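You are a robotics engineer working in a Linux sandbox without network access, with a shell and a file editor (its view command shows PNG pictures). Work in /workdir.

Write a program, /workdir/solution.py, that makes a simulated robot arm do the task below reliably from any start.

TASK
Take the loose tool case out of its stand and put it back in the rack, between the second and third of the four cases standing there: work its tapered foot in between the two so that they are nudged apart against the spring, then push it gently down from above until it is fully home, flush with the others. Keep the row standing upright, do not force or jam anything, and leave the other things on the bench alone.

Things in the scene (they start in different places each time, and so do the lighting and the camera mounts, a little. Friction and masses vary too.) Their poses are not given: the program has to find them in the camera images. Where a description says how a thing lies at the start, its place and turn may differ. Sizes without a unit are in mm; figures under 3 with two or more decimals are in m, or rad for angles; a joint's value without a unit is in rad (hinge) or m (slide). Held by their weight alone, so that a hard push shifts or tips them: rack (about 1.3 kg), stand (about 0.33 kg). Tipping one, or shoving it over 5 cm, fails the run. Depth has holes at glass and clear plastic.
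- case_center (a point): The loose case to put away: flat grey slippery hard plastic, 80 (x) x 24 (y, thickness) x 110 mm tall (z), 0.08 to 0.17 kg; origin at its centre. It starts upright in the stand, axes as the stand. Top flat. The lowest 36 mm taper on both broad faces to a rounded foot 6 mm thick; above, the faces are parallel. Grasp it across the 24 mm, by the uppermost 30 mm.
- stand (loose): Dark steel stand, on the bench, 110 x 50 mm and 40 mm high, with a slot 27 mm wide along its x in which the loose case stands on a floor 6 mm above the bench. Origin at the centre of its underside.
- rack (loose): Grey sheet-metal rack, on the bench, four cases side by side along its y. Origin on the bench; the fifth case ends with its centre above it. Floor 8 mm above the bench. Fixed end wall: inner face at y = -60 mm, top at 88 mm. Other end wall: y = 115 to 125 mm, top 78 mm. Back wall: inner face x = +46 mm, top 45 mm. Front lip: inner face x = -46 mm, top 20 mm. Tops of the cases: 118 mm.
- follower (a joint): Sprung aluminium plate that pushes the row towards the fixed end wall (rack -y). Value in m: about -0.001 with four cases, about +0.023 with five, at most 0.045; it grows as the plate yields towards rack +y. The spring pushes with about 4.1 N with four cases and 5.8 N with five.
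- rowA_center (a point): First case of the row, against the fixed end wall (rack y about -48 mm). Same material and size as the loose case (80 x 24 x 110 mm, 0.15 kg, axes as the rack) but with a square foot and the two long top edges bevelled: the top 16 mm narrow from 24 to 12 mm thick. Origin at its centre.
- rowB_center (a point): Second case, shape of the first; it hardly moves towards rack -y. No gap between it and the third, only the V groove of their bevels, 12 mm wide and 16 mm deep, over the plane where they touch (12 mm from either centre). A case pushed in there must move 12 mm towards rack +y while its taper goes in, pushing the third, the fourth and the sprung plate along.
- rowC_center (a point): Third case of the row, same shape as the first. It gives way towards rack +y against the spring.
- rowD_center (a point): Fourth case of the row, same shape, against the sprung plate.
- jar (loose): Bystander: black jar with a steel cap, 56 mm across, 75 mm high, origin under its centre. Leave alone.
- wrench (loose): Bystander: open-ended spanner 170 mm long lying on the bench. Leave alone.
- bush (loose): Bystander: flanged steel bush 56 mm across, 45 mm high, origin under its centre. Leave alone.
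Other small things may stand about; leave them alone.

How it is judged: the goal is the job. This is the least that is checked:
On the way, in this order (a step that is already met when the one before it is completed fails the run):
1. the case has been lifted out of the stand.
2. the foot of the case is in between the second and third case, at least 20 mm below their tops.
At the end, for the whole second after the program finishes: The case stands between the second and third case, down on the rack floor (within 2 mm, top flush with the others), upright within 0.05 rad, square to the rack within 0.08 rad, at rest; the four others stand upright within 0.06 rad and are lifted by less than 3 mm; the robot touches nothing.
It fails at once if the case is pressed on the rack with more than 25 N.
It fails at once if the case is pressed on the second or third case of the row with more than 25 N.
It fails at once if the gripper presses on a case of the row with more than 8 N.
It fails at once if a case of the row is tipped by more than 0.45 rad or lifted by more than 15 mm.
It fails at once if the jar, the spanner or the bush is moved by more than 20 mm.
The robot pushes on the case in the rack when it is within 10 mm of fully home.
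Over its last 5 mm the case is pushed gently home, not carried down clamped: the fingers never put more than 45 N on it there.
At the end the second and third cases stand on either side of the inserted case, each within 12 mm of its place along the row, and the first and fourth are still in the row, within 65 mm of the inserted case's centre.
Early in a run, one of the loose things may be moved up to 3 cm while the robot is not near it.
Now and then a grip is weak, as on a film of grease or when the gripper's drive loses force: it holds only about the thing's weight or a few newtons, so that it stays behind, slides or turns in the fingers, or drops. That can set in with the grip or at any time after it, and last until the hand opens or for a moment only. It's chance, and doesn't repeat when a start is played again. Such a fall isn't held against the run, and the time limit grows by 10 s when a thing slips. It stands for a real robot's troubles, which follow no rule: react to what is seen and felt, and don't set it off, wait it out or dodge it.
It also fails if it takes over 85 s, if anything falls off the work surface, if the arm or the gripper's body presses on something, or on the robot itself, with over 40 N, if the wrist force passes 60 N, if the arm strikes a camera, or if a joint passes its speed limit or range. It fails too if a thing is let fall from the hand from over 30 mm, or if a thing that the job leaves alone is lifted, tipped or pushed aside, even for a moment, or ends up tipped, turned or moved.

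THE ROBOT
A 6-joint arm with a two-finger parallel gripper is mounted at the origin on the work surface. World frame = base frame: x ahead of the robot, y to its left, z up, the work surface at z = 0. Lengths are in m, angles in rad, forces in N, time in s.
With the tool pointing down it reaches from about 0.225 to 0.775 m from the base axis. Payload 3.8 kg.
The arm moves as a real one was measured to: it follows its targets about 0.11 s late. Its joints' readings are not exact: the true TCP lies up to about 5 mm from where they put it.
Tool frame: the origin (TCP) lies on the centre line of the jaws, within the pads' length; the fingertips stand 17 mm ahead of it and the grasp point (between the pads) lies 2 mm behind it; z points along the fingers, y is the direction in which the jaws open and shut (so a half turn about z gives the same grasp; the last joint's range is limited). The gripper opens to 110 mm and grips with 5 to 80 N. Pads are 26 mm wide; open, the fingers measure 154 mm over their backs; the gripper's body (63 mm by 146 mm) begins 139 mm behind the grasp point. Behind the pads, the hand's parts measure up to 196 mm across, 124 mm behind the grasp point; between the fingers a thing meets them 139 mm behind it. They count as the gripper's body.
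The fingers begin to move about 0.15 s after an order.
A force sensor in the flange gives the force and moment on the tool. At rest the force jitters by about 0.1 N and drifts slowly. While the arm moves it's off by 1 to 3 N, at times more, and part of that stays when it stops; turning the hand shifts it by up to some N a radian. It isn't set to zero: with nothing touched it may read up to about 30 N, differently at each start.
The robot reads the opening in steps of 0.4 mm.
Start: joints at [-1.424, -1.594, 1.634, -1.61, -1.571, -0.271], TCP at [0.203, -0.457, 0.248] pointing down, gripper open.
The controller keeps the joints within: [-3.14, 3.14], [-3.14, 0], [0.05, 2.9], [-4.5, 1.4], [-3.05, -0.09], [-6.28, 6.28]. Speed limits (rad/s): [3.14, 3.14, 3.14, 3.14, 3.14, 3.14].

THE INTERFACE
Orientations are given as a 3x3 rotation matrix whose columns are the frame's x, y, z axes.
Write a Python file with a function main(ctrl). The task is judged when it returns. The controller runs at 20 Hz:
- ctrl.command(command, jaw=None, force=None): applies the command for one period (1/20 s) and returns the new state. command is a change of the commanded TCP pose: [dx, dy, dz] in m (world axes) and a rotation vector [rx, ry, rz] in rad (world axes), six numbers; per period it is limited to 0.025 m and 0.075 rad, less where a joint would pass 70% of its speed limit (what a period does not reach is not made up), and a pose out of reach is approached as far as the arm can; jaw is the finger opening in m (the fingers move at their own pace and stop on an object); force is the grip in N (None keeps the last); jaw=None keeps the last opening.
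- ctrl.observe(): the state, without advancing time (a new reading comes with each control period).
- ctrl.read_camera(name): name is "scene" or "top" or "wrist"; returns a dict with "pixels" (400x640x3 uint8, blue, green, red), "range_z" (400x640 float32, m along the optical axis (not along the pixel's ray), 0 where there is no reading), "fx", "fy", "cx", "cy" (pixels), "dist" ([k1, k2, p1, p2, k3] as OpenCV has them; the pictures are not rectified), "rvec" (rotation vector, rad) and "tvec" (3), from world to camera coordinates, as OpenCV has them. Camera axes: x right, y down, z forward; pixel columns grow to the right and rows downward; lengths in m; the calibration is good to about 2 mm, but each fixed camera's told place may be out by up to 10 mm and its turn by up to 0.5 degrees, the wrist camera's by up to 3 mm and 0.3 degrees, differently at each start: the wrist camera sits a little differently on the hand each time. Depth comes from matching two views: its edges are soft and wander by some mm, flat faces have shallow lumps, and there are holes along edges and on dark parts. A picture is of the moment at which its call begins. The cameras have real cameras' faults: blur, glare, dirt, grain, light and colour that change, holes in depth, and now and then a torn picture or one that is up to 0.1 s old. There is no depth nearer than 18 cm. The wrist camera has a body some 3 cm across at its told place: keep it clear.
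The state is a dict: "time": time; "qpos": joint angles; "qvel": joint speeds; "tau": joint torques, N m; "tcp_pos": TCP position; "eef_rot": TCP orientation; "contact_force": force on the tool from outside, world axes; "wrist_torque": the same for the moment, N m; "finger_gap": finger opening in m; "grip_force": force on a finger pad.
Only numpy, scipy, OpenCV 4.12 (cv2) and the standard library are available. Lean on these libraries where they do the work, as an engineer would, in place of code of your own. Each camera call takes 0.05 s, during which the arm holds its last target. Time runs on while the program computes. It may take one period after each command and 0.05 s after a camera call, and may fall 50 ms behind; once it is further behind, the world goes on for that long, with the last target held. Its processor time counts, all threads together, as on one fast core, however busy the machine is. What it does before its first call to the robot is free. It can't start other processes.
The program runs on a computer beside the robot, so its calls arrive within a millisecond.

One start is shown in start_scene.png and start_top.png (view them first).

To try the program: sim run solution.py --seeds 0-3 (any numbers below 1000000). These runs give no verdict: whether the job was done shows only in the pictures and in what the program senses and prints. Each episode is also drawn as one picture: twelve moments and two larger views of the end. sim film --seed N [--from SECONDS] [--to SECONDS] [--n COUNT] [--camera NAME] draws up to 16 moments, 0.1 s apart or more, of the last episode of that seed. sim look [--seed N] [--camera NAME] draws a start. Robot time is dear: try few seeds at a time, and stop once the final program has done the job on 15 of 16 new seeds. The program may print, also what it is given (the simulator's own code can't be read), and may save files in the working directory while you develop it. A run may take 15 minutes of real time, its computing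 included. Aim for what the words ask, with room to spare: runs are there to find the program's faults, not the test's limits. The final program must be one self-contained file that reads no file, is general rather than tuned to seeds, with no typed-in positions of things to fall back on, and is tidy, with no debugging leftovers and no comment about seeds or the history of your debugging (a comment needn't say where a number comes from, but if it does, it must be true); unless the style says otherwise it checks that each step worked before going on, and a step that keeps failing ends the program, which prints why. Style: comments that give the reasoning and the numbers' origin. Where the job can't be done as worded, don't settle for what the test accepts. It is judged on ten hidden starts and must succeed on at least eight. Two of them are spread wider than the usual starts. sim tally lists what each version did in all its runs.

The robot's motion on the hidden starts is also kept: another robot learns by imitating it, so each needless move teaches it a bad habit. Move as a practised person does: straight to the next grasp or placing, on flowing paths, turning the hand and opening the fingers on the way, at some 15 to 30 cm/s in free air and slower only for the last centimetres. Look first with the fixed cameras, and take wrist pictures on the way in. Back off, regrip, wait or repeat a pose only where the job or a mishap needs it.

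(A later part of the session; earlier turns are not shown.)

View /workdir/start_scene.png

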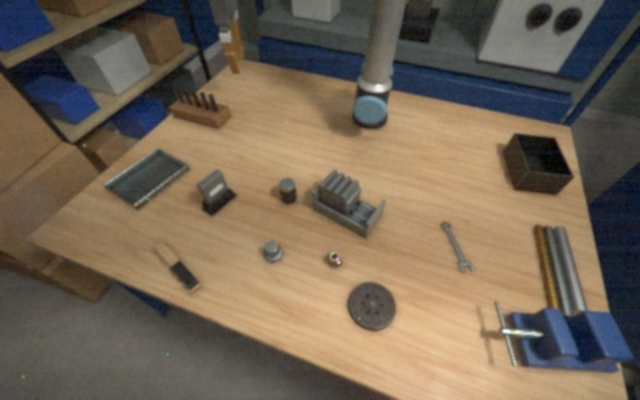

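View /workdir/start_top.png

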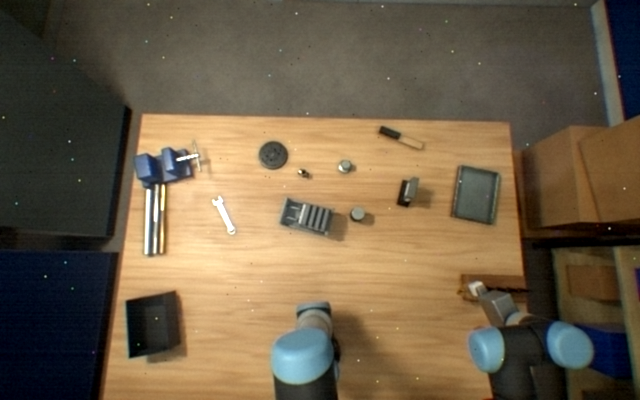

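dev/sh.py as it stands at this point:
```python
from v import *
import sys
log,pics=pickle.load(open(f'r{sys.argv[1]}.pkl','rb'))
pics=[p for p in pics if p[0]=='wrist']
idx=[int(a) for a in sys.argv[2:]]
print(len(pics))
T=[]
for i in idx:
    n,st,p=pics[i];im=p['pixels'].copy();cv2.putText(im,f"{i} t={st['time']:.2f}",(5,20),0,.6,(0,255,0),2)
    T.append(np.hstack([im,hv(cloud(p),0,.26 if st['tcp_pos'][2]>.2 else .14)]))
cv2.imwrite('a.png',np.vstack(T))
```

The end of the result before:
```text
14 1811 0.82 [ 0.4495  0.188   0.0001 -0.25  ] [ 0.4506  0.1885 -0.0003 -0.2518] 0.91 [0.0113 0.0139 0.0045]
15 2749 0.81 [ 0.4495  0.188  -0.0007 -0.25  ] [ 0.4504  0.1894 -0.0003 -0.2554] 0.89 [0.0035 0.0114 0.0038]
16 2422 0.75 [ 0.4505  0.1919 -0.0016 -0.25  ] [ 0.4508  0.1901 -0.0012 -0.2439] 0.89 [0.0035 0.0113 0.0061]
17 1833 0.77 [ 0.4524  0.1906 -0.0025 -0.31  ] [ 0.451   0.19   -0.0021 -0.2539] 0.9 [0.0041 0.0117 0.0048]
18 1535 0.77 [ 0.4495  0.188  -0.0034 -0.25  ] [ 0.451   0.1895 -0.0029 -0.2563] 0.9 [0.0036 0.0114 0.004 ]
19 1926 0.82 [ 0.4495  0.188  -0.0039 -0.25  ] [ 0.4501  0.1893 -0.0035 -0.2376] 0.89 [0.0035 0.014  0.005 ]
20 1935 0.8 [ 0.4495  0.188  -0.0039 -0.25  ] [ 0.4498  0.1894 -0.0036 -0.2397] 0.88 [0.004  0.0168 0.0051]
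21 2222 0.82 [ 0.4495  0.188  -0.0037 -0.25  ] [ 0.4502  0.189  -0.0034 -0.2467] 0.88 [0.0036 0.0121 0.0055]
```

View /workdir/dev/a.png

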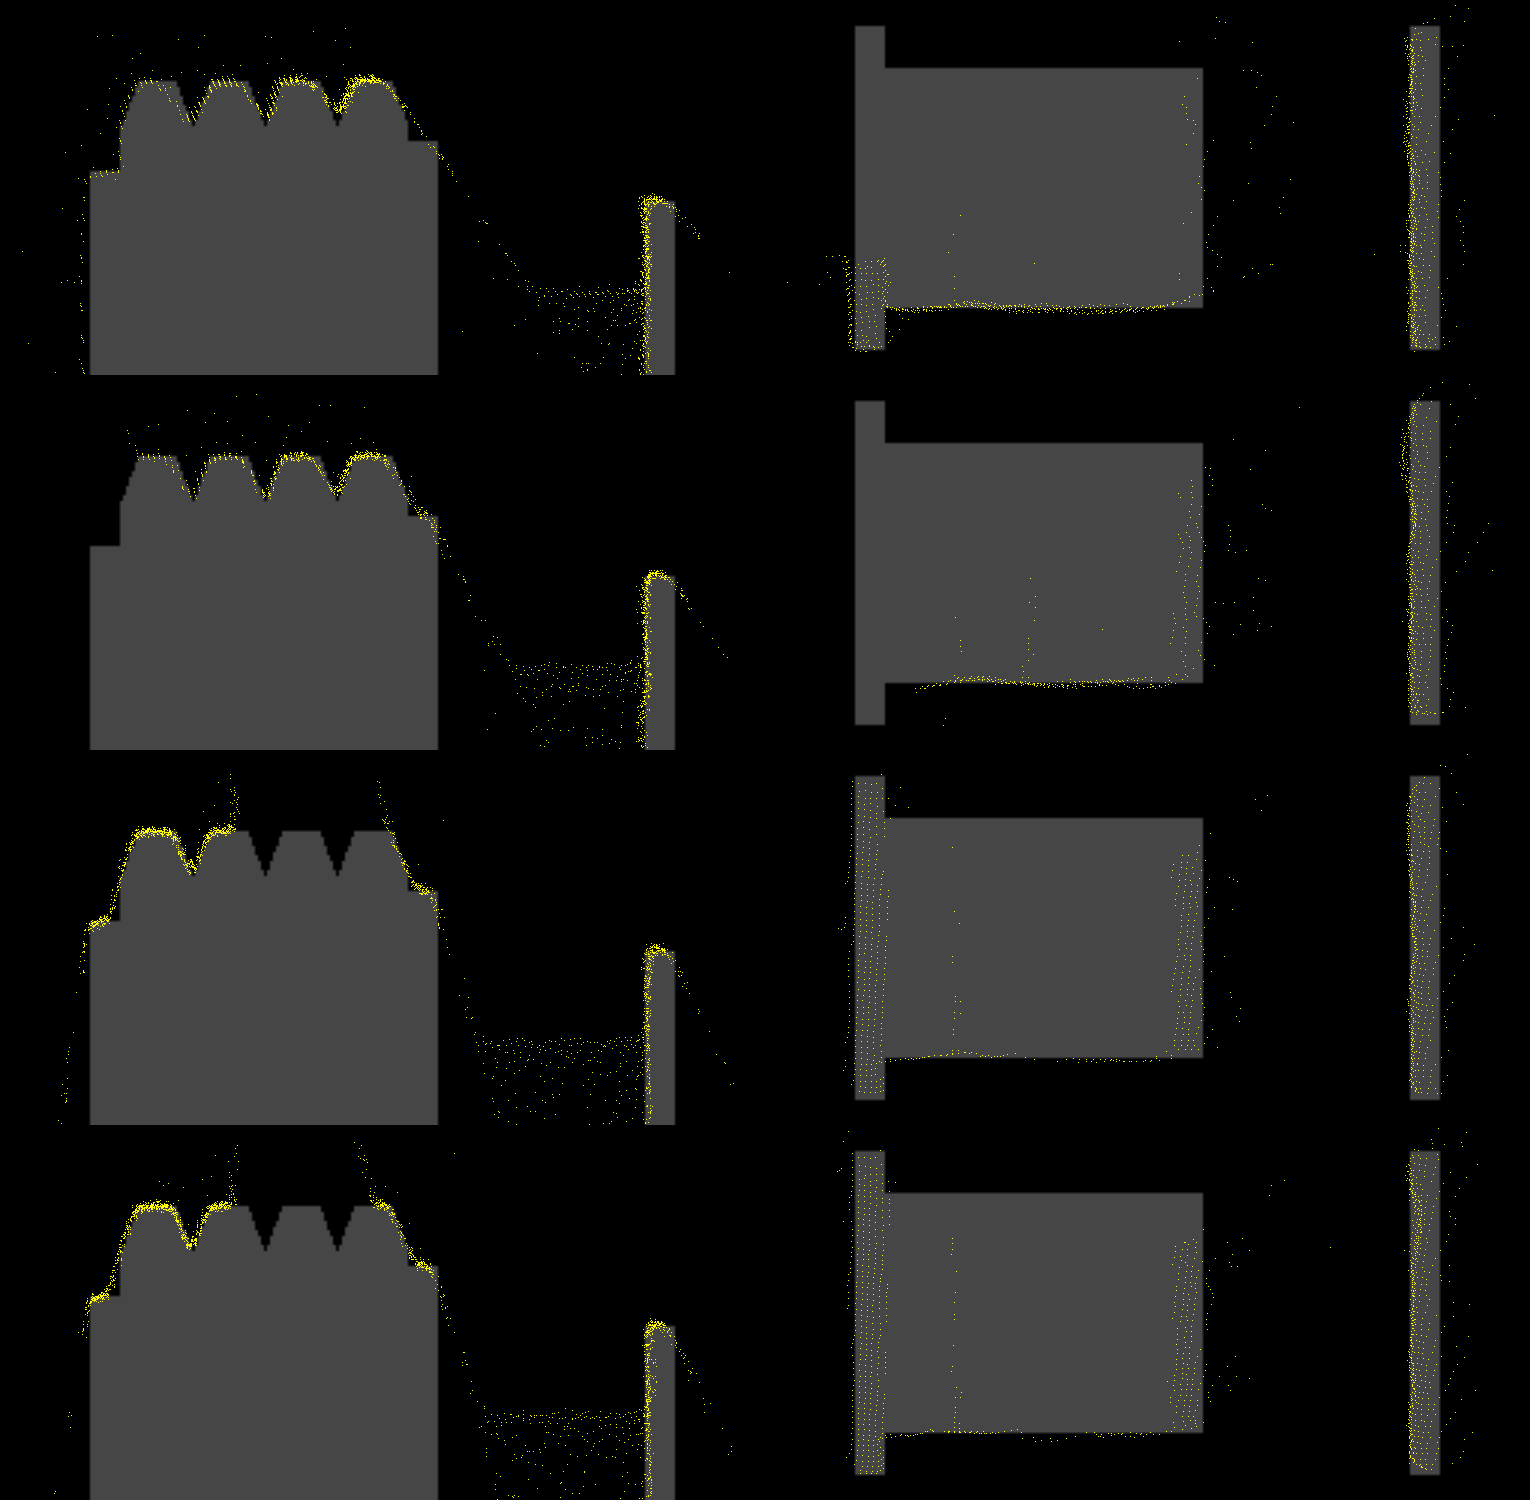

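```bash
cd /workdir; cp solution.py dev/p1.py; cat > dev/p2.py <<'E'


def levelled(picture):
    points = cloud(picture)
    radius = np.hypot(points[:, 0], points[:, 1])
    points = points[(radius > 0.22) & (radius < 0.9) & (points[:, 0] > 0) & (points[:, 2] > -0.04)]
    plane = bench_plane(points)
    points[:, 2] -= points[:, :2] @ plane[:2] + plane[2]
    return points


def near(points, centre, radius, low, high):
    points = points[(points[:, 2] > low) & (points[:, 2] < high)]
    return points[np.hypot(points[:, 0] - centre[0], points[:, 1] - centre[1]) < radius]


def survey(points, model):
    cases, racks = [], []
    for blob in blobs(points[(points[:, 2] > 0.097) & (points[:, 2] < 0.14)]):
        centre, yaw, length, width = rectangle(blob)
        top = np.percentile(blob[:, 2], 80)
        if abs(top - 0.116) > 0.01 or np.hypot(*centre) > 0.8:
            continue
        if 0.05 < length < 0.1 and 0.012 < width < 0.045:
            around = near(points, centre, 0.1, 0.09, 1.0)
            misfit = abs(length - 0.075) + abs(width - 0.026) + 0.05 * (1 - len(blob) / len(around))
            cases.append((misfit, np.r_[centre, top, yaw]))
        elif 0.07 < length < 0.13 and 0.055 < width < 0.1:
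            around = near(points, centre, 0.16, 0.055, 0.124)
            for angle in yaw + np.arange(4) * np.pi / 2:
                origin = np.r_[centre, 0] + rot_z(angle) @ [0, 0.012, 0]
                racks.append(model.search(around, np.r_[origin, angle], angle + np.array([-0.07, 0, 0.07]), 0.008))
    case = min(cases, key=lambda c: c[0])[1] if cases else None
    rack = max(racks, key=lambda r: r[0])[1] if racks else None
    return case, rack


class Move:
    def __init__(self, shift, turn, speed, shortest):
        self.shift, self.turn, self.time = shift, turn, 0.0
        length = max(np.linalg.norm(shift), np.linalg.norm(turn) * speed / 0.8, 1e-9)
        self.ramp = max(min(speed / 0.6, np.sqrt(length / 0.6)), shortest / 2)
        self.duration = max(length / speed, self.ramp) + self.ramp

    def progress(self):
        def area(t):
            u = np.clip(t / self.ramp, 0, 1)
            return self.ramp * (u ** 3 - u ** 4 / 2) + max(t - self.ramp, 0)
        cruise_end = self.duration - self.ramp
        return (area(self.time) - area(self.time - cruise_end)) / cruise_end


class Robot:
    def __init__(self, ctrl):
        self.ctrl = ctrl
        self.state = ctrl.observe()
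        self.pos, self.rot = self.state["tcp_pos"].copy(), self.state["eef_rot"].copy()
        self.goal, self.goal_rot = self.pos.copy(), self.rot.copy()
        self.moves = []
        self.jaw, self.grip = None, None
        self.forces = [self.state["contact_force"]]
        self.mount = None
        self.camera_error = 0.0

    def aim(self, pos, rot=None, speed=FREE_SPEED, shortest=0.4):
        rot = self.goal_rot if rot is None else rot
        self.moves.append(Move(pos - self.goal, turn_between(self.goal_rot, rot), speed, shortest))
        self.goal, self.goal_rot = np.array(pos, float), rot

    def send(self, pos, rot):
        command = np.r_[pos - self.pos, turn_between(self.rot, rot)]
        self.state = self.ctrl.command(command, jaw=self.jaw, force=self.grip)
        self.pos, self.rot = pos, rot
        self.forces.append(self.state["contact_force"])

    def step(self):
        pos, rot = self.goal.copy(), self.goal_rot
        for move in reversed(self.moves):
            move.time += DT
            pos -= move.shift * (1 - move.progress())
            rot = rotation(-move.turn * (1 - move.progress())) @ rot
        self.moves = [m for m in self.moves if m.time < m.duration]
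        self.send(pos, rot)

    def guide(self, pos):
        self.moves, self.goal, self.goal_rot = [], np.array(pos, float), self.rot
        self.step()

    def run(self, until=lambda: False):
        while self.moves and not until():
            self.step()

    def wait(self, seconds):
        for _ in range(round(seconds / DT)):
            self.step()

    def to_go(self):
        return np.linalg.norm((self.goal - self.pos)[:2])

    def force(self, periods=1):
        return np.mean(self.forces[-periods:], axis=0)

    def gap(self):
        return self.state["finger_gap"]

    def look(self):
        picture = self.ctrl.read_camera("wrist")
        camera_rot = rotation(picture["rvec"]).T
        camera_pos = -camera_rot @ picture["tvec"]
        if self.mount is None:
            self.mount = camera_rot.T @ (self.pos - camera_pos), camera_rot.T @ self.rot
        pos, rot = camera_pos + camera_rot @ self.mount[0], camera_rot @ self.mount[1]
        points = cloud(picture, 2) - rot[:, 1] * self.camera_error
        return points, (points - pos) @ rot @ FLIP

    def calibrate(self):
        hand = self.look()[1]
        hand = hand[(np.abs(hand[:, 2]) < 0.008) & (hand[:, 0] < 0.005) & (hand[:, 0] > -0.02)]
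        sides = [hand[np.abs(hand[:, 1] - s * self.gap() / 2) < 0.008, 1] for s in (1, -1)]
        if min(map(len, sides)) >= 10:
            self.camera_error = (np.median(sides[0]) + np.median(sides[1])) / 2


def standing_case(points, guess):
    plane = bench_plane(points)
    top = plane @ [guess[0], guess[1], 1] + 0.116
    for blob in blobs(near(points, guess, 0.11, top - 0.006, top + 0.006), 0.002):
        centre, yaw, length, width = rectangle(blob)
        if 0.068 < length < 0.085 and 0.015 < width < 0.03:
            return np.r_[centre, np.median(blob[:, 2]), yaw]
    return None


def held_top(hand):
    """(x, z, tilt) of the middle of the case's top face in the upright hand frame."""
    strip = hand[(np.abs(hand[:, 1] - 0.002) < 0.006) & (np.abs(hand[:, 0]) < 0.07) & (np.abs(hand[:, 2]) < 0.045)]
    strip = strip[:, [0, 2]]
    if len(strip) < 60:
        return None
    best = (0, None)
    for tilt in np.arange(-0.6, 0.61, 0.04):
        height = strip @ [-np.sin(tilt), np.cos(tilt)]
        on = np.abs(height - np.median(height)) < 0.0015
        if on.sum() > best[0]:
            best = (on.sum(), on)
    on = best[1]
    for _ in range(2):
        slope, offset = np.polyfit(*strip[on].T, 1)
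        on = np.abs(strip[:, 1] - slope * strip[:, 0] - offset) < 0.002
    tilt = np.arctan(slope)
    far, close = np.percentile(strip[on, 0], [1, 99])
    if not 0.068 < (close - far) / np.cos(tilt) < 0.088:
        return None
    x = (far + close) / 2
    return np.array([x, offset + slope * x, tilt])


def hand_rot(yaw, place):
    return rot_z(outward(yaw, place)) @ FLIP


class Job:
    def __init__(self, ctrl):
        self.model = RackModel()
        self.robot = Robot(ctrl)
        self.ctrl = ctrl

    def note(self, *a):
        print(f"{self.robot.state['time']:.2f}", *a)

    def first_look(self):
        self.robot.calibrate()
        self.case = self.rack = None
        for name in ("scene", "top") * 3:
            case, rack = survey(levelled(self.ctrl.read_camera(name)), self.model)
            self.case = case if self.case is None else self.case
            self.rack = rack if self.rack is None else self.rack
            if self.case is not None and self.rack is not None:
                self.note("survey", self.case, self.rack, self.robot.camera_error)
                return
        raise Failure("the fixed cameras do not show the loose case and the rack")

    def pick(self):
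        r = self.robot
        r.jaw, r.grip = 0.06, GRIP_FORCE
        height = 0.065

        def aim():
            r.aim(self.case[:3] + UP * height, hand_rot(self.case[3], self.case))

        def look():
            seen = standing_case(r.look()[0], self.case)
            self.note("case", seen)
            if seen is not None:
                self.case = seen
                aim()
            return seen is not None

        aim()
        r.run(lambda: r.to_go() < 0.12)
        look()
        r.run(lambda: r.to_go() < 0.025)
        look()
        height = TIP - GRIP_DEPTH
        r.aim(self.case[:3] + UP * height, speed=0.12)
        r.run(lambda: r.pos[2] < self.case[2] + 0.05)
        look()
        r.run(lambda: r.pos[2] < r.goal[2] + 0.001)
        r.jaw = 0.0
        for _ in range(30):
            r.step()
            if r.state["grip_force"] > 0.8 * GRIP_FORCE:
                break
        self.note("grip", r.gap(), r.state["grip_force"])

    def see_rack(self, points, wide):
        floor = bench_plane(points) @ [self.rack[0], self.rack[1], 1]
        points = near(points, self.rack, 0.18, floor + 0.055, floor + 0.122)
        if len(points) < 400:
            return False
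        pose = np.r_[self.rack[:2], floor, self.rack[3]]
        if wide:
            pose = self.model.search(points, pose, pose[3] + np.arange(-0.18, 0.19, 0.06), 0.048)[1]
        pose, error = self.model.refine(points, pose)
        share = np.mean(error < 0.002)
        self.note("rack", pose, share)
        if share < 0.7:
            return False
        self.rack = pose
        return True

    def hand_at(self, y, foot_depth):
        rot = rot_z(outward(self.rack[3], self.rack))
        top = self.rack[:3] + rot_z(self.rack[3]) @ [0, y, ROW_TOP - foot_depth + CASE_H]
        return top - rot @ [self.held[0], 0, self.held[1]], rot @ FLIP

    def carry(self):
        r = self.robot
        self.held = held_top(r.look()[1])
        self.note("held", self.held)
        start = r.goal.copy()
        r.aim(start + UP * 0.14)
        r.run(lambda: r.pos[2] > start[2] + 0.025)
        self.note("held", held_top(r.look()[1]), r.gap())
        r.run(lambda: r.pos[2] > start[2] + 0.07)
        r.aim(*self.hand_at(-0.012, -0.026))
        found = False
        for distance in (0.14, 0.07, 0.02):
            r.run(lambda: r.to_go() < distance)
            points, hand = r.look()
            found |= self.see_rack(points, not found)
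            self.note("held", held_top(hand), r.gap(), r.state["grip_force"])
            r.aim(*self.hand_at(-0.012, -0.026))
        r.aim(*self.hand_at(-0.012, -0.005), speed=0.06)
        r.run(lambda: r.pos[2] < r.goal[2] + 0.012)
        points, hand = r.look()
        self.see_rack(points, False)
        self.note("held", held_top(hand), r.gap())
        r.aim(*self.hand_at(-0.012, -0.005), shortest=0.3)
        r.run()

    def insert(self):
        r = self.robot
        zero = r.force(4)
        depth, end, speed, n = -0.005, 0.078, 0.0, 0
        while depth < end - 1e-4:
            speed = min(speed + 0.008, np.interp(depth, [0.015, 0.05], [0.025, 0.045]), np.sqrt(0.2 * (end - depth)))
            depth = min(end, depth + speed * DT)
            r.guide(self.hand_at(-0.012 + np.interp(depth, [0.004, 0.016, 0.052], [0, 0.0035, 0.0125]), depth)[0])
            f = rot_z(self.rack[3]).T @ (r.force() - zero)
            n += 1
            if n % 2: self.note("ins", round(depth * 1e3, 1), f.round(1), r.gap())
            if n % 10 == 0:
                self.note("held", held_top(r.look()[1]))
            if f[2] > 18:
                raise Failure("jam")

    def push(self):
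        r = self.robot
        r.jaw = 0.04
        r.step()
        for _ in range(12):
            if r.gap() > 0.028:
                break
            r.step()
        home = self.rack[:3] + UP * (ROW_TOP + TIP)
        r.aim(home + UP * 0.040, speed=0.15)
        r.run(lambda: r.pos[2] > r.goal[2] - 0.006)
        r.jaw, r.grip = 0.002, 10.0
        r.run()
        for _ in range(12):
            if r.gap() < 0.012:
                break
            r.step()
        zero = r.force(3)
        speed = 0
        while r.pos[2] > home[2] - 0.008:
            speed = min(speed + 0.01, np.interp(r.pos[2] - home[2], [0.005, 0.014], [0.006, 0.04]))
            r.guide(r.pos - UP * speed * DT)
            f = rot_z(self.rack[3]).T @ (r.force() - zero)
            self.note("push", ((r.pos[2] - home[2]) * 1e3).round(2), ((r.state['tcp_pos'][2] - home[2]) * 1e3).round(2), f.round(1))
            if f[2] > 10:
                break
        r.aim(r.pos + UP * 0.05, speed=0.15)
        r.jaw = 0.06
        for _ in range(4):
            r.step()
            self.note("up", (r.force() - zero).round(1))
        r.run()
        r.look()


def main(ctrl):
    np.set_printoptions(precision=4, suppress=True)
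    job = Job(ctrl)
    try:
        job.first_look()
        job.pick()
        job.carry()
        job.insert()
        job.push()
    except Failure as reason:
        print("Stopped:", reason)
E
cat dev/p1.py dev/p2.py dev/rec.py > dev/x.py; sim run dev/x.py --seeds 1
```

```text
seed 1: ran (14.45 s)
  peaks (forces smoothed over 0.04 s; joint_speed as a share of its limit): {'wrist_N': 11.58, 'joint_speed': 0.21}
  printed:
    0.00 survey [ 0.5654 -0.0958  0.1165  0.42  ] [0.6204 0.2174 0.     0.24  ] 0.002190084730843426
    1.85 case [ 0.5558 -0.0982  0.1141  0.36  ]
    2.30 case [ 0.5558 -0.0988  0.1134  0.34  ]
    2.60 case [ 0.5563 -0.0988  0.1131  0.32  ]
    3.45 grip 0.022019999999999998 39.95049010478397
    3.45 held [ 0.0005  0.0095 -0.0042]
    3.85 held [ 0.0004  0.0094 -0.0049] 0.022019999999999998
    4.95 rack [ 0.6159  0.219  -0.0019  0.2226] 0.8836744882675986
    4.95 held [ 0.001   0.0094 -0.0049] 0.022019999999999998 39.945843985658485
    5.25 rack [ 0.6134  0.2184 -0.0026  0.2187] 0.9124311083894673
    5.25 held [ 0.0014  0.0094 -0.0053] 0.022019999999999998 39.9459257701551
    5.50 rack [ 0.6139  0.2185 -0.003   0.2166] 0.9179991799917999
    5.50 held [ 0.0008  0.0094 -0.0068] 0.022019999999999998 39.94617026404285
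    5.85 rack [ 0.6144  0.2183 -0.0033  0.2238] 0.9212454212454212
    5.85 held [ 0.0004  0.0094 -0.0055] 0.022019999999999998
    6.25 ins -4.6 [-0.1  0.3  0.3] 0.022019999999999998
    6.35 ins -2.6 [-0.4 -0.2  0. ] 0.022019999999999998
    6.45 ins -0.1 [ 0.1 -0.2  0.1] 0.022019999999999998
    6.55 ins 2.4 [0.3 0.3 0.4] 0.022019999999999998
    6.65 ins 4.9 [ 0.1 -0.3  0.3] 0.022019999999999998
    6.70 held [ 0.0007  0.0094 -0.0078]
    6.80 ins 7.4 [-0.1 -0.7 -0. ] 0.022019999999999998
    6.90 ins 9.9 [-0.  -2.8  1.7] 0.022019999999999998
    7.00 ins 12.4 [ 0.1 -4.3  4.9] 0.022019999999999998
    7.10 ins 14.9 [-0.3 -3.8  5.8] 0.022019999999999998
    7.20 ins 17.4 [-0.5 -3.6  9.3] 0.022019999999999998
    7.25 held [ 0.001   0.0094 -0.0044]
    7.35 ins 20.1 [-0.5 -3.2  4.5] 0.022019999999999998
    7.45 ins 22.9 [ 0.  -3.   5.5] 0.022019999999999998
    7.55 ins 25.9 [-0.3 -3.3  5.2] 0.022019999999999998
    7.65 ins 29.1 [-0.  -3.6  5.3] 0.022019999999999998
    7.75 ins 32.5 [-0.2 -3.9  6. ] 0.022019999999999998
    7.80 held [ 0.0009  0.0094 -0.0051]
    7.90 ins 36.0 [-0.1 -3.3  5.1] 0.022019999999999998
    8.00 ins 39.8 [-0.  -3.2  6. ] 0.022019999999999998
    8.10 ins 43.7 [-0.3 -3.3  5.9] 0.022019999999999998
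    8.20 ins 47.9 [ 0.3 -2.9  5.2] 0.022019999999999998
    8.30 ins 52.4 [-0.5 -3.5  7.5] 0.022019999999999998
    8.35 held [ 0.0008  0.0094 -0.0036]
    8.45 ins 56.9 [ 0.4 -2.6  4.3] 0.022019999999999998
    8.55 ins 61.4 [-0.3 -3.   6.1] 0.022019999999999998
    8.65 ins 65.9 [-0.3 -3.2  5.8] 0.022019999999999998
    8.75 ins 70.3 [ 0.3 -3.4  6.1] 0.022019999999999998
    8.85 ins 74.0 [ 0.1 -3.6  6.1] 0.022019999999999998
    8.90 held [ 0.0014  0.0095 -0.0047]
    9.00 ins 76.5 [ 0.  -3.4  5.4] 0.022019999999999998
    9.10 ins 77.9 [-0.1 -3.5  5.4] 0.022019999999999998
    10.00 push 39.5 39.98 [ 0.2  0.  -0.4]
    10.05 push 38.5 39.81 [0.3 0.2 0.2]
    10.10 push 37.0 39.3 [ 0.4  0.  -0.1]
    10.15 push 35.0 38.33 [ 0.4 -0.1  0.8]
    10.20 push 33.0 36.88 [ 0.7 -0.   0.8]
    10.25 push 31.0 35.09 [ 0.4 -0.1  0.4]
    10.30 push 29.0 33.12 [ 0.9 -0.5  0.2]
    10.35 push 27.0 31.16 [ 0.3 -0.4  0.6]
    10.40 push 25.0 29.23 [0.3 0.  1.9]
    10.45 push 23.0 27.36 [0.3 0.3 3.1]
    10.50 push 21.0 25.4 [0.6 0.1 2.4]
    10.55 push 19.0 23.42 [ 0.2 -0.2  2. ]
    10.60 push 17.0 21.42 [ 1.  -0.1  2.1]
    10.65 push 15.0 19.43 [0.3 0.  2.2]
    10.70 push 13.0 17.43 [ 0.1 -0.   2.6]
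    10.75 push 11.19 15.44 [0.4 0.2 2.1]
    10.80 push 9.72 13.53 [-0.   0.6  2.3]
    10.85 push 8.53 11.78 [0.1 0.8 2.5]
    10.90 push 7.56 10.26 [0.5 0.2 2.5]
    10.95 push 6.78 9.01 [0.5 0.4 2.5]
    11.00 push 6.14 8.0 [ 0.2 -0.3  2.2]
    11.05 push 5.63 7.18 [0.1 0.4 2.4]
    11.10 push 5.21 6.51 [0.2 0.2 2.3]
    11.15 push 4.87 5.97 [0.4 0.1 1.8]
    11.20 push 4.57 5.52 [0.3 0.1 2.3]
    11.25 push 4.27 5.16 [0.3 0.  2.4]
    11.30 push 3.97 4.84 [0.1 0.1 2.1]
    11.35 push 3.67 4.53 [0.5 0.1 2.1]
    11.40 push 3.37 4.23 [ 0.5 -0.   2.3]
    11.45 push 3.07 3.93 [ 0.4 -0.2  2.2]
    11.50 push 2.77 3.63 [ 0.3 -0.1  2.3]
    11.55 push 2.47 3.33 [ 0.5 -0.   2.5]
    11.60 push 2.17 3.03 [0.2 0.2 2.3]
    11.65 push 1.87 2.74 [ 0.3 -0.1  2.2]
    11.70 push 1.57 2.43 [ 0.1 -0.2  2.1]
    11.75 push 1.27 2.14 [0.4 0.1 2.2]
    11.80 push 0.97 1.83 [ 0.2 -0.   2.1]
    11.85 push 0.67 1.53 [ 0.  -0.2  2.5]
    11.90 push 0.37 1.23 [0.2 0.1 2.5]
    11.95 push 0.07 0.93 [ 0.2 -0.2  2.4]
    12.00 push -0.23 0.63 [ 0.4 -0.6  2. ]
    12.05 push -0.53 0.34 [ 0.3 -0.2  2.3]
    12.10 push -0.83 0.04 [0.5 0.  2. ]
    12.15 push -1.13 -0.27 [0.2 0.  2.1]
    12.20 push -1.43 -0.57 [0.3 0.2 2.5]
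    12.25 push -1.73 -0.8 [0.3 0.2 4.3]
    12.30 push -2.03 -0.96 [0.4 0.4 5.6]
    12.35 push -2.33 -1.13 [ 0.7 -0.1  6.5]
    12.40 push -2.63 -1.28 [ 0.6 -0.1  7.9]
    12.45 push -2.93 -1.44 [0.7 0.1 9.5]
    12.50 push -3.23 -1.57 [ 0.6  0.5 11. ]
    12.55 up [ 0.3  0.5 12.5]
    12.60 up [ 0.3  0.5 11.9]
    12.65 up [2.  1.  5.3]
    12.70 up [-0.2  0.1 -0.6]
    saved 1
seed 1 drawn, picture: /workdir/pics/film_14_1.png
1 run
```

View /workdir/pics/film_14_1.png

```bash
cd /workdir/dev; python3 -c "
import pickle,numpy as np
np.set_printoptions(precision=4,suppress=True,linewidth=170)
log,pics=pickle.load(open('r1.pkl','rb'));print(len(pics))
for c,j,f,s in log:
  if 2.9<s['time']<4.3 or 9<s['time']<10.3: print(round(s['time'],2),s['tcp_pos'],s['contact_force'].round(1),j,round(s['finger_gap'],4),round(s['grip_force'],1))
"; python3 sh.py 1 9 14 15
```

View /workdir/dev/a.png

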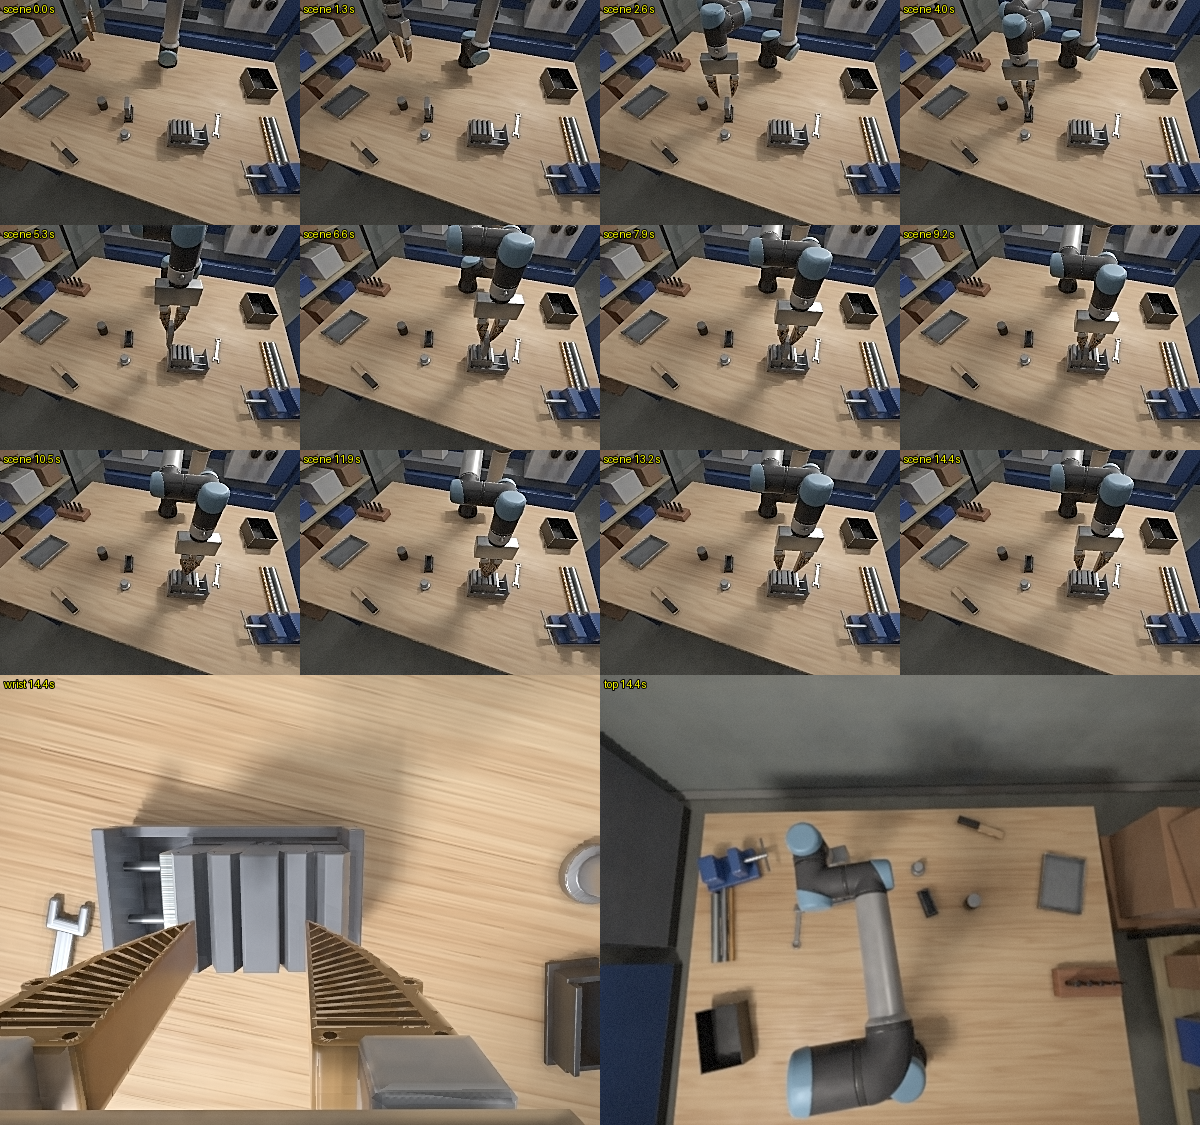

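```text
17
2.95 [ 0.5561 -0.0989  0.1368] [ 0.9 -2.4 -2.5] 0.06 0.0598 0.0
3.0 [ 0.5562 -0.0989  0.1308] [ 1.1 -2.4 -2.9] 0.06 0.0598 0.0
3.05 [ 0.5563 -0.0988  0.1247] [ 1.8 -3.  -3.4] 0.06 0.0598 0.0
3.1 [ 0.5563 -0.0988  0.1187] [ 1.7 -2.2 -3.2] 0.06 0.0598 0.0
3.15 [ 0.5563 -0.0988  0.1133] [ 2.3 -1.9 -3. ] 0.06 0.0598 0.0
3.2 [ 0.5562 -0.0988  0.1089] [ 2.6 -2.  -4.4] 0.0 0.0598 0.0
3.25 [ 0.5561 -0.0987  0.1062] [ 2.4 -1.6 -4.4] 0.0 0.0598 0.0
3.3 [ 0.5561 -0.0988  0.1049] [ 1.6 -2.3 -3.4] 0.0 0.0598 0.0
3.35 [ 0.5562 -0.0988  0.1043] [ 1.5 -2.5 -2.9] 0.0 0.051 0.0
3.4 [ 0.5562 -0.0988  0.1042] [ 1.7 -2.1 -2.5] 0.0 0.0341 0.0
3.45 [ 0.5563 -0.0988  0.1041] [ 1.5 -1.3 -2. ] 0.0 0.022 40.0
3.55 [ 0.5563 -0.0988  0.1041] [ 1.6 -1.6 -2.1] 0.0 0.022 40.0
3.6 [ 0.5563 -0.0988  0.1042] [ 1.9 -1.9 -4.4] 0.0 0.022 39.9
3.65 [ 0.5562 -0.0987  0.1045] [ 1.7 -2.  -5.4] 0.0 0.022 39.9
3.7 [ 0.5561 -0.0987  0.1058] [ 1.8 -2.3 -6.2] 0.0 0.022 39.9
3.75 [ 0.556  -0.0987  0.1085] [ 2.9 -1.8 -6.2] 0.0 0.022 39.9
3.8 [ 0.556  -0.0987  0.113 ] [ 2.6 -2.1 -6.2] 0.0 0.022 39.9
3.85 [ 0.556  -0.0987  0.1196] [ 2.4 -1.7 -6.9] 0.0 0.022 39.9
3.95 [ 0.5565 -0.0989  0.1348] [ 1.4 -2.6 -6.3] 0.0 0.022 39.9
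4.0 [ 0.5561 -0.0987  0.1417] [ 1.3 -1.6 -8. ] 0.0 0.022 39.9
4.05 [ 0.556  -0.0987  0.1518] [ 2.  -1.1 -5.9] 0.0 0.022 39.9
4.1 [ 0.5562 -0.0988  0.164 ] [ 1.4 -2.  -5.5] 0.0 0.022 39.9
4.15 [ 0.5564 -0.0988  0.1771] [ 2.3 -2.9 -4.2] 0.0 0.022 39.9
4.2 [ 0.5566 -0.0984  0.1902] [ 1.5 -3.3 -4.2] 0.0 0.022 39.9
4.25 [ 0.557  -0.0971  0.2028] [ 1.6 -4.3 -4.4] 0.0 0.022 39.9
9.05 [0.6142 0.2182 0.1402] [ 3.  -5.4  1.2] 0.0 0.022 40.0
9.1 [0.6142 0.2182 0.1393] [ 2.7 -5.6  1. ] 0.0 0.022 40.0
9.15 [0.6141 0.2182 0.1384] [ 3.1 -4.9 -3.9] 0.04 0.022 40.0
9.2 [0.6139 0.2181 0.1376] [ 3.3 -5.7 -2.6] 0.04 0.022 40.0
9.25 [0.6139 0.2181 0.1374] [ 3.  -5.6 -2.5] 0.04 0.022 40.0
9.3 [0.6139 0.2184 0.1373] [ 2.2 -1.9 -2.6] 0.04 0.0305 0.0
9.35 [0.6138 0.2186 0.1373] [ 2.  -2.3 -2.7] 0.04 0.0367 0.0
9.4 [0.6138 0.2187 0.1374] [ 2.  -2.2 -3.3] 0.04 0.0389 0.0
9.45 [0.6137 0.2186 0.1381] [ 2.  -2.2 -3.6] 0.04 0.0396 0.0
9.5 [0.6137 0.2186 0.1401] [ 2.  -2.4 -4.4] 0.04 0.04 0.0
9.55 [0.6137 0.2185 0.1438] [ 2.4 -1.8 -3.9] 0.04 0.04 0.0
9.6 [0.6138 0.2185 0.1491] [ 1.8 -1.8 -3.3] 0.04 0.04 0.0
9.65 [0.6141 0.2185 0.1554] [ 2.4 -3.  -3. ] 0.04 0.04 0.0
9.7 [0.6143 0.2184 0.1615] [ 2.4 -2.5 -1.8] 0.002 0.04 0.0
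9.75 [0.6145 0.2184 0.1663] [ 1.9 -2.3 -1.3] 0.002 0.04 0.0
9.8 [0.6146 0.2184 0.1694] [ 1.8 -2.9 -1.3] 0.002 0.04 0.0
9.85 [0.6146 0.2184 0.1709] [ 1.9 -2.5 -2.4] 0.002 0.0308 0.0
9.9 [0.6145 0.2183 0.1715] [ 1.8 -2.5 -3.1] 0.002 0.0147 0.0
9.95 [0.6144 0.2183 0.1716] [ 1.7 -2.4 -3.3] 0.002 0.0066 0.0
10.0 [0.6144 0.2183 0.1717] [ 1.9 -2.4 -3.4] 0.002 0.0037 0.0
10.05 [0.6144 0.2183 0.1715] [ 2.1 -2.3 -2.8] 0.002 0.0026 0.0
10.1 [0.6144 0.2183 0.171 ] [ 2.2 -2.4 -3. ] 0.002 0.0022 0.0
10.15 [0.6144 0.2183 0.17  ] [ 2.2 -2.5 -2.2] 0.002 0.0022 0.0
10.2 [0.6144 0.2183 0.1686] [ 2.5 -2.3 -2.2] 0.002 0.0022 0.0
10.25 [0.6144 0.2183 0.1668] [ 2.2 -2.5 -2.5] 0.002 0.0018 0.0
16
```

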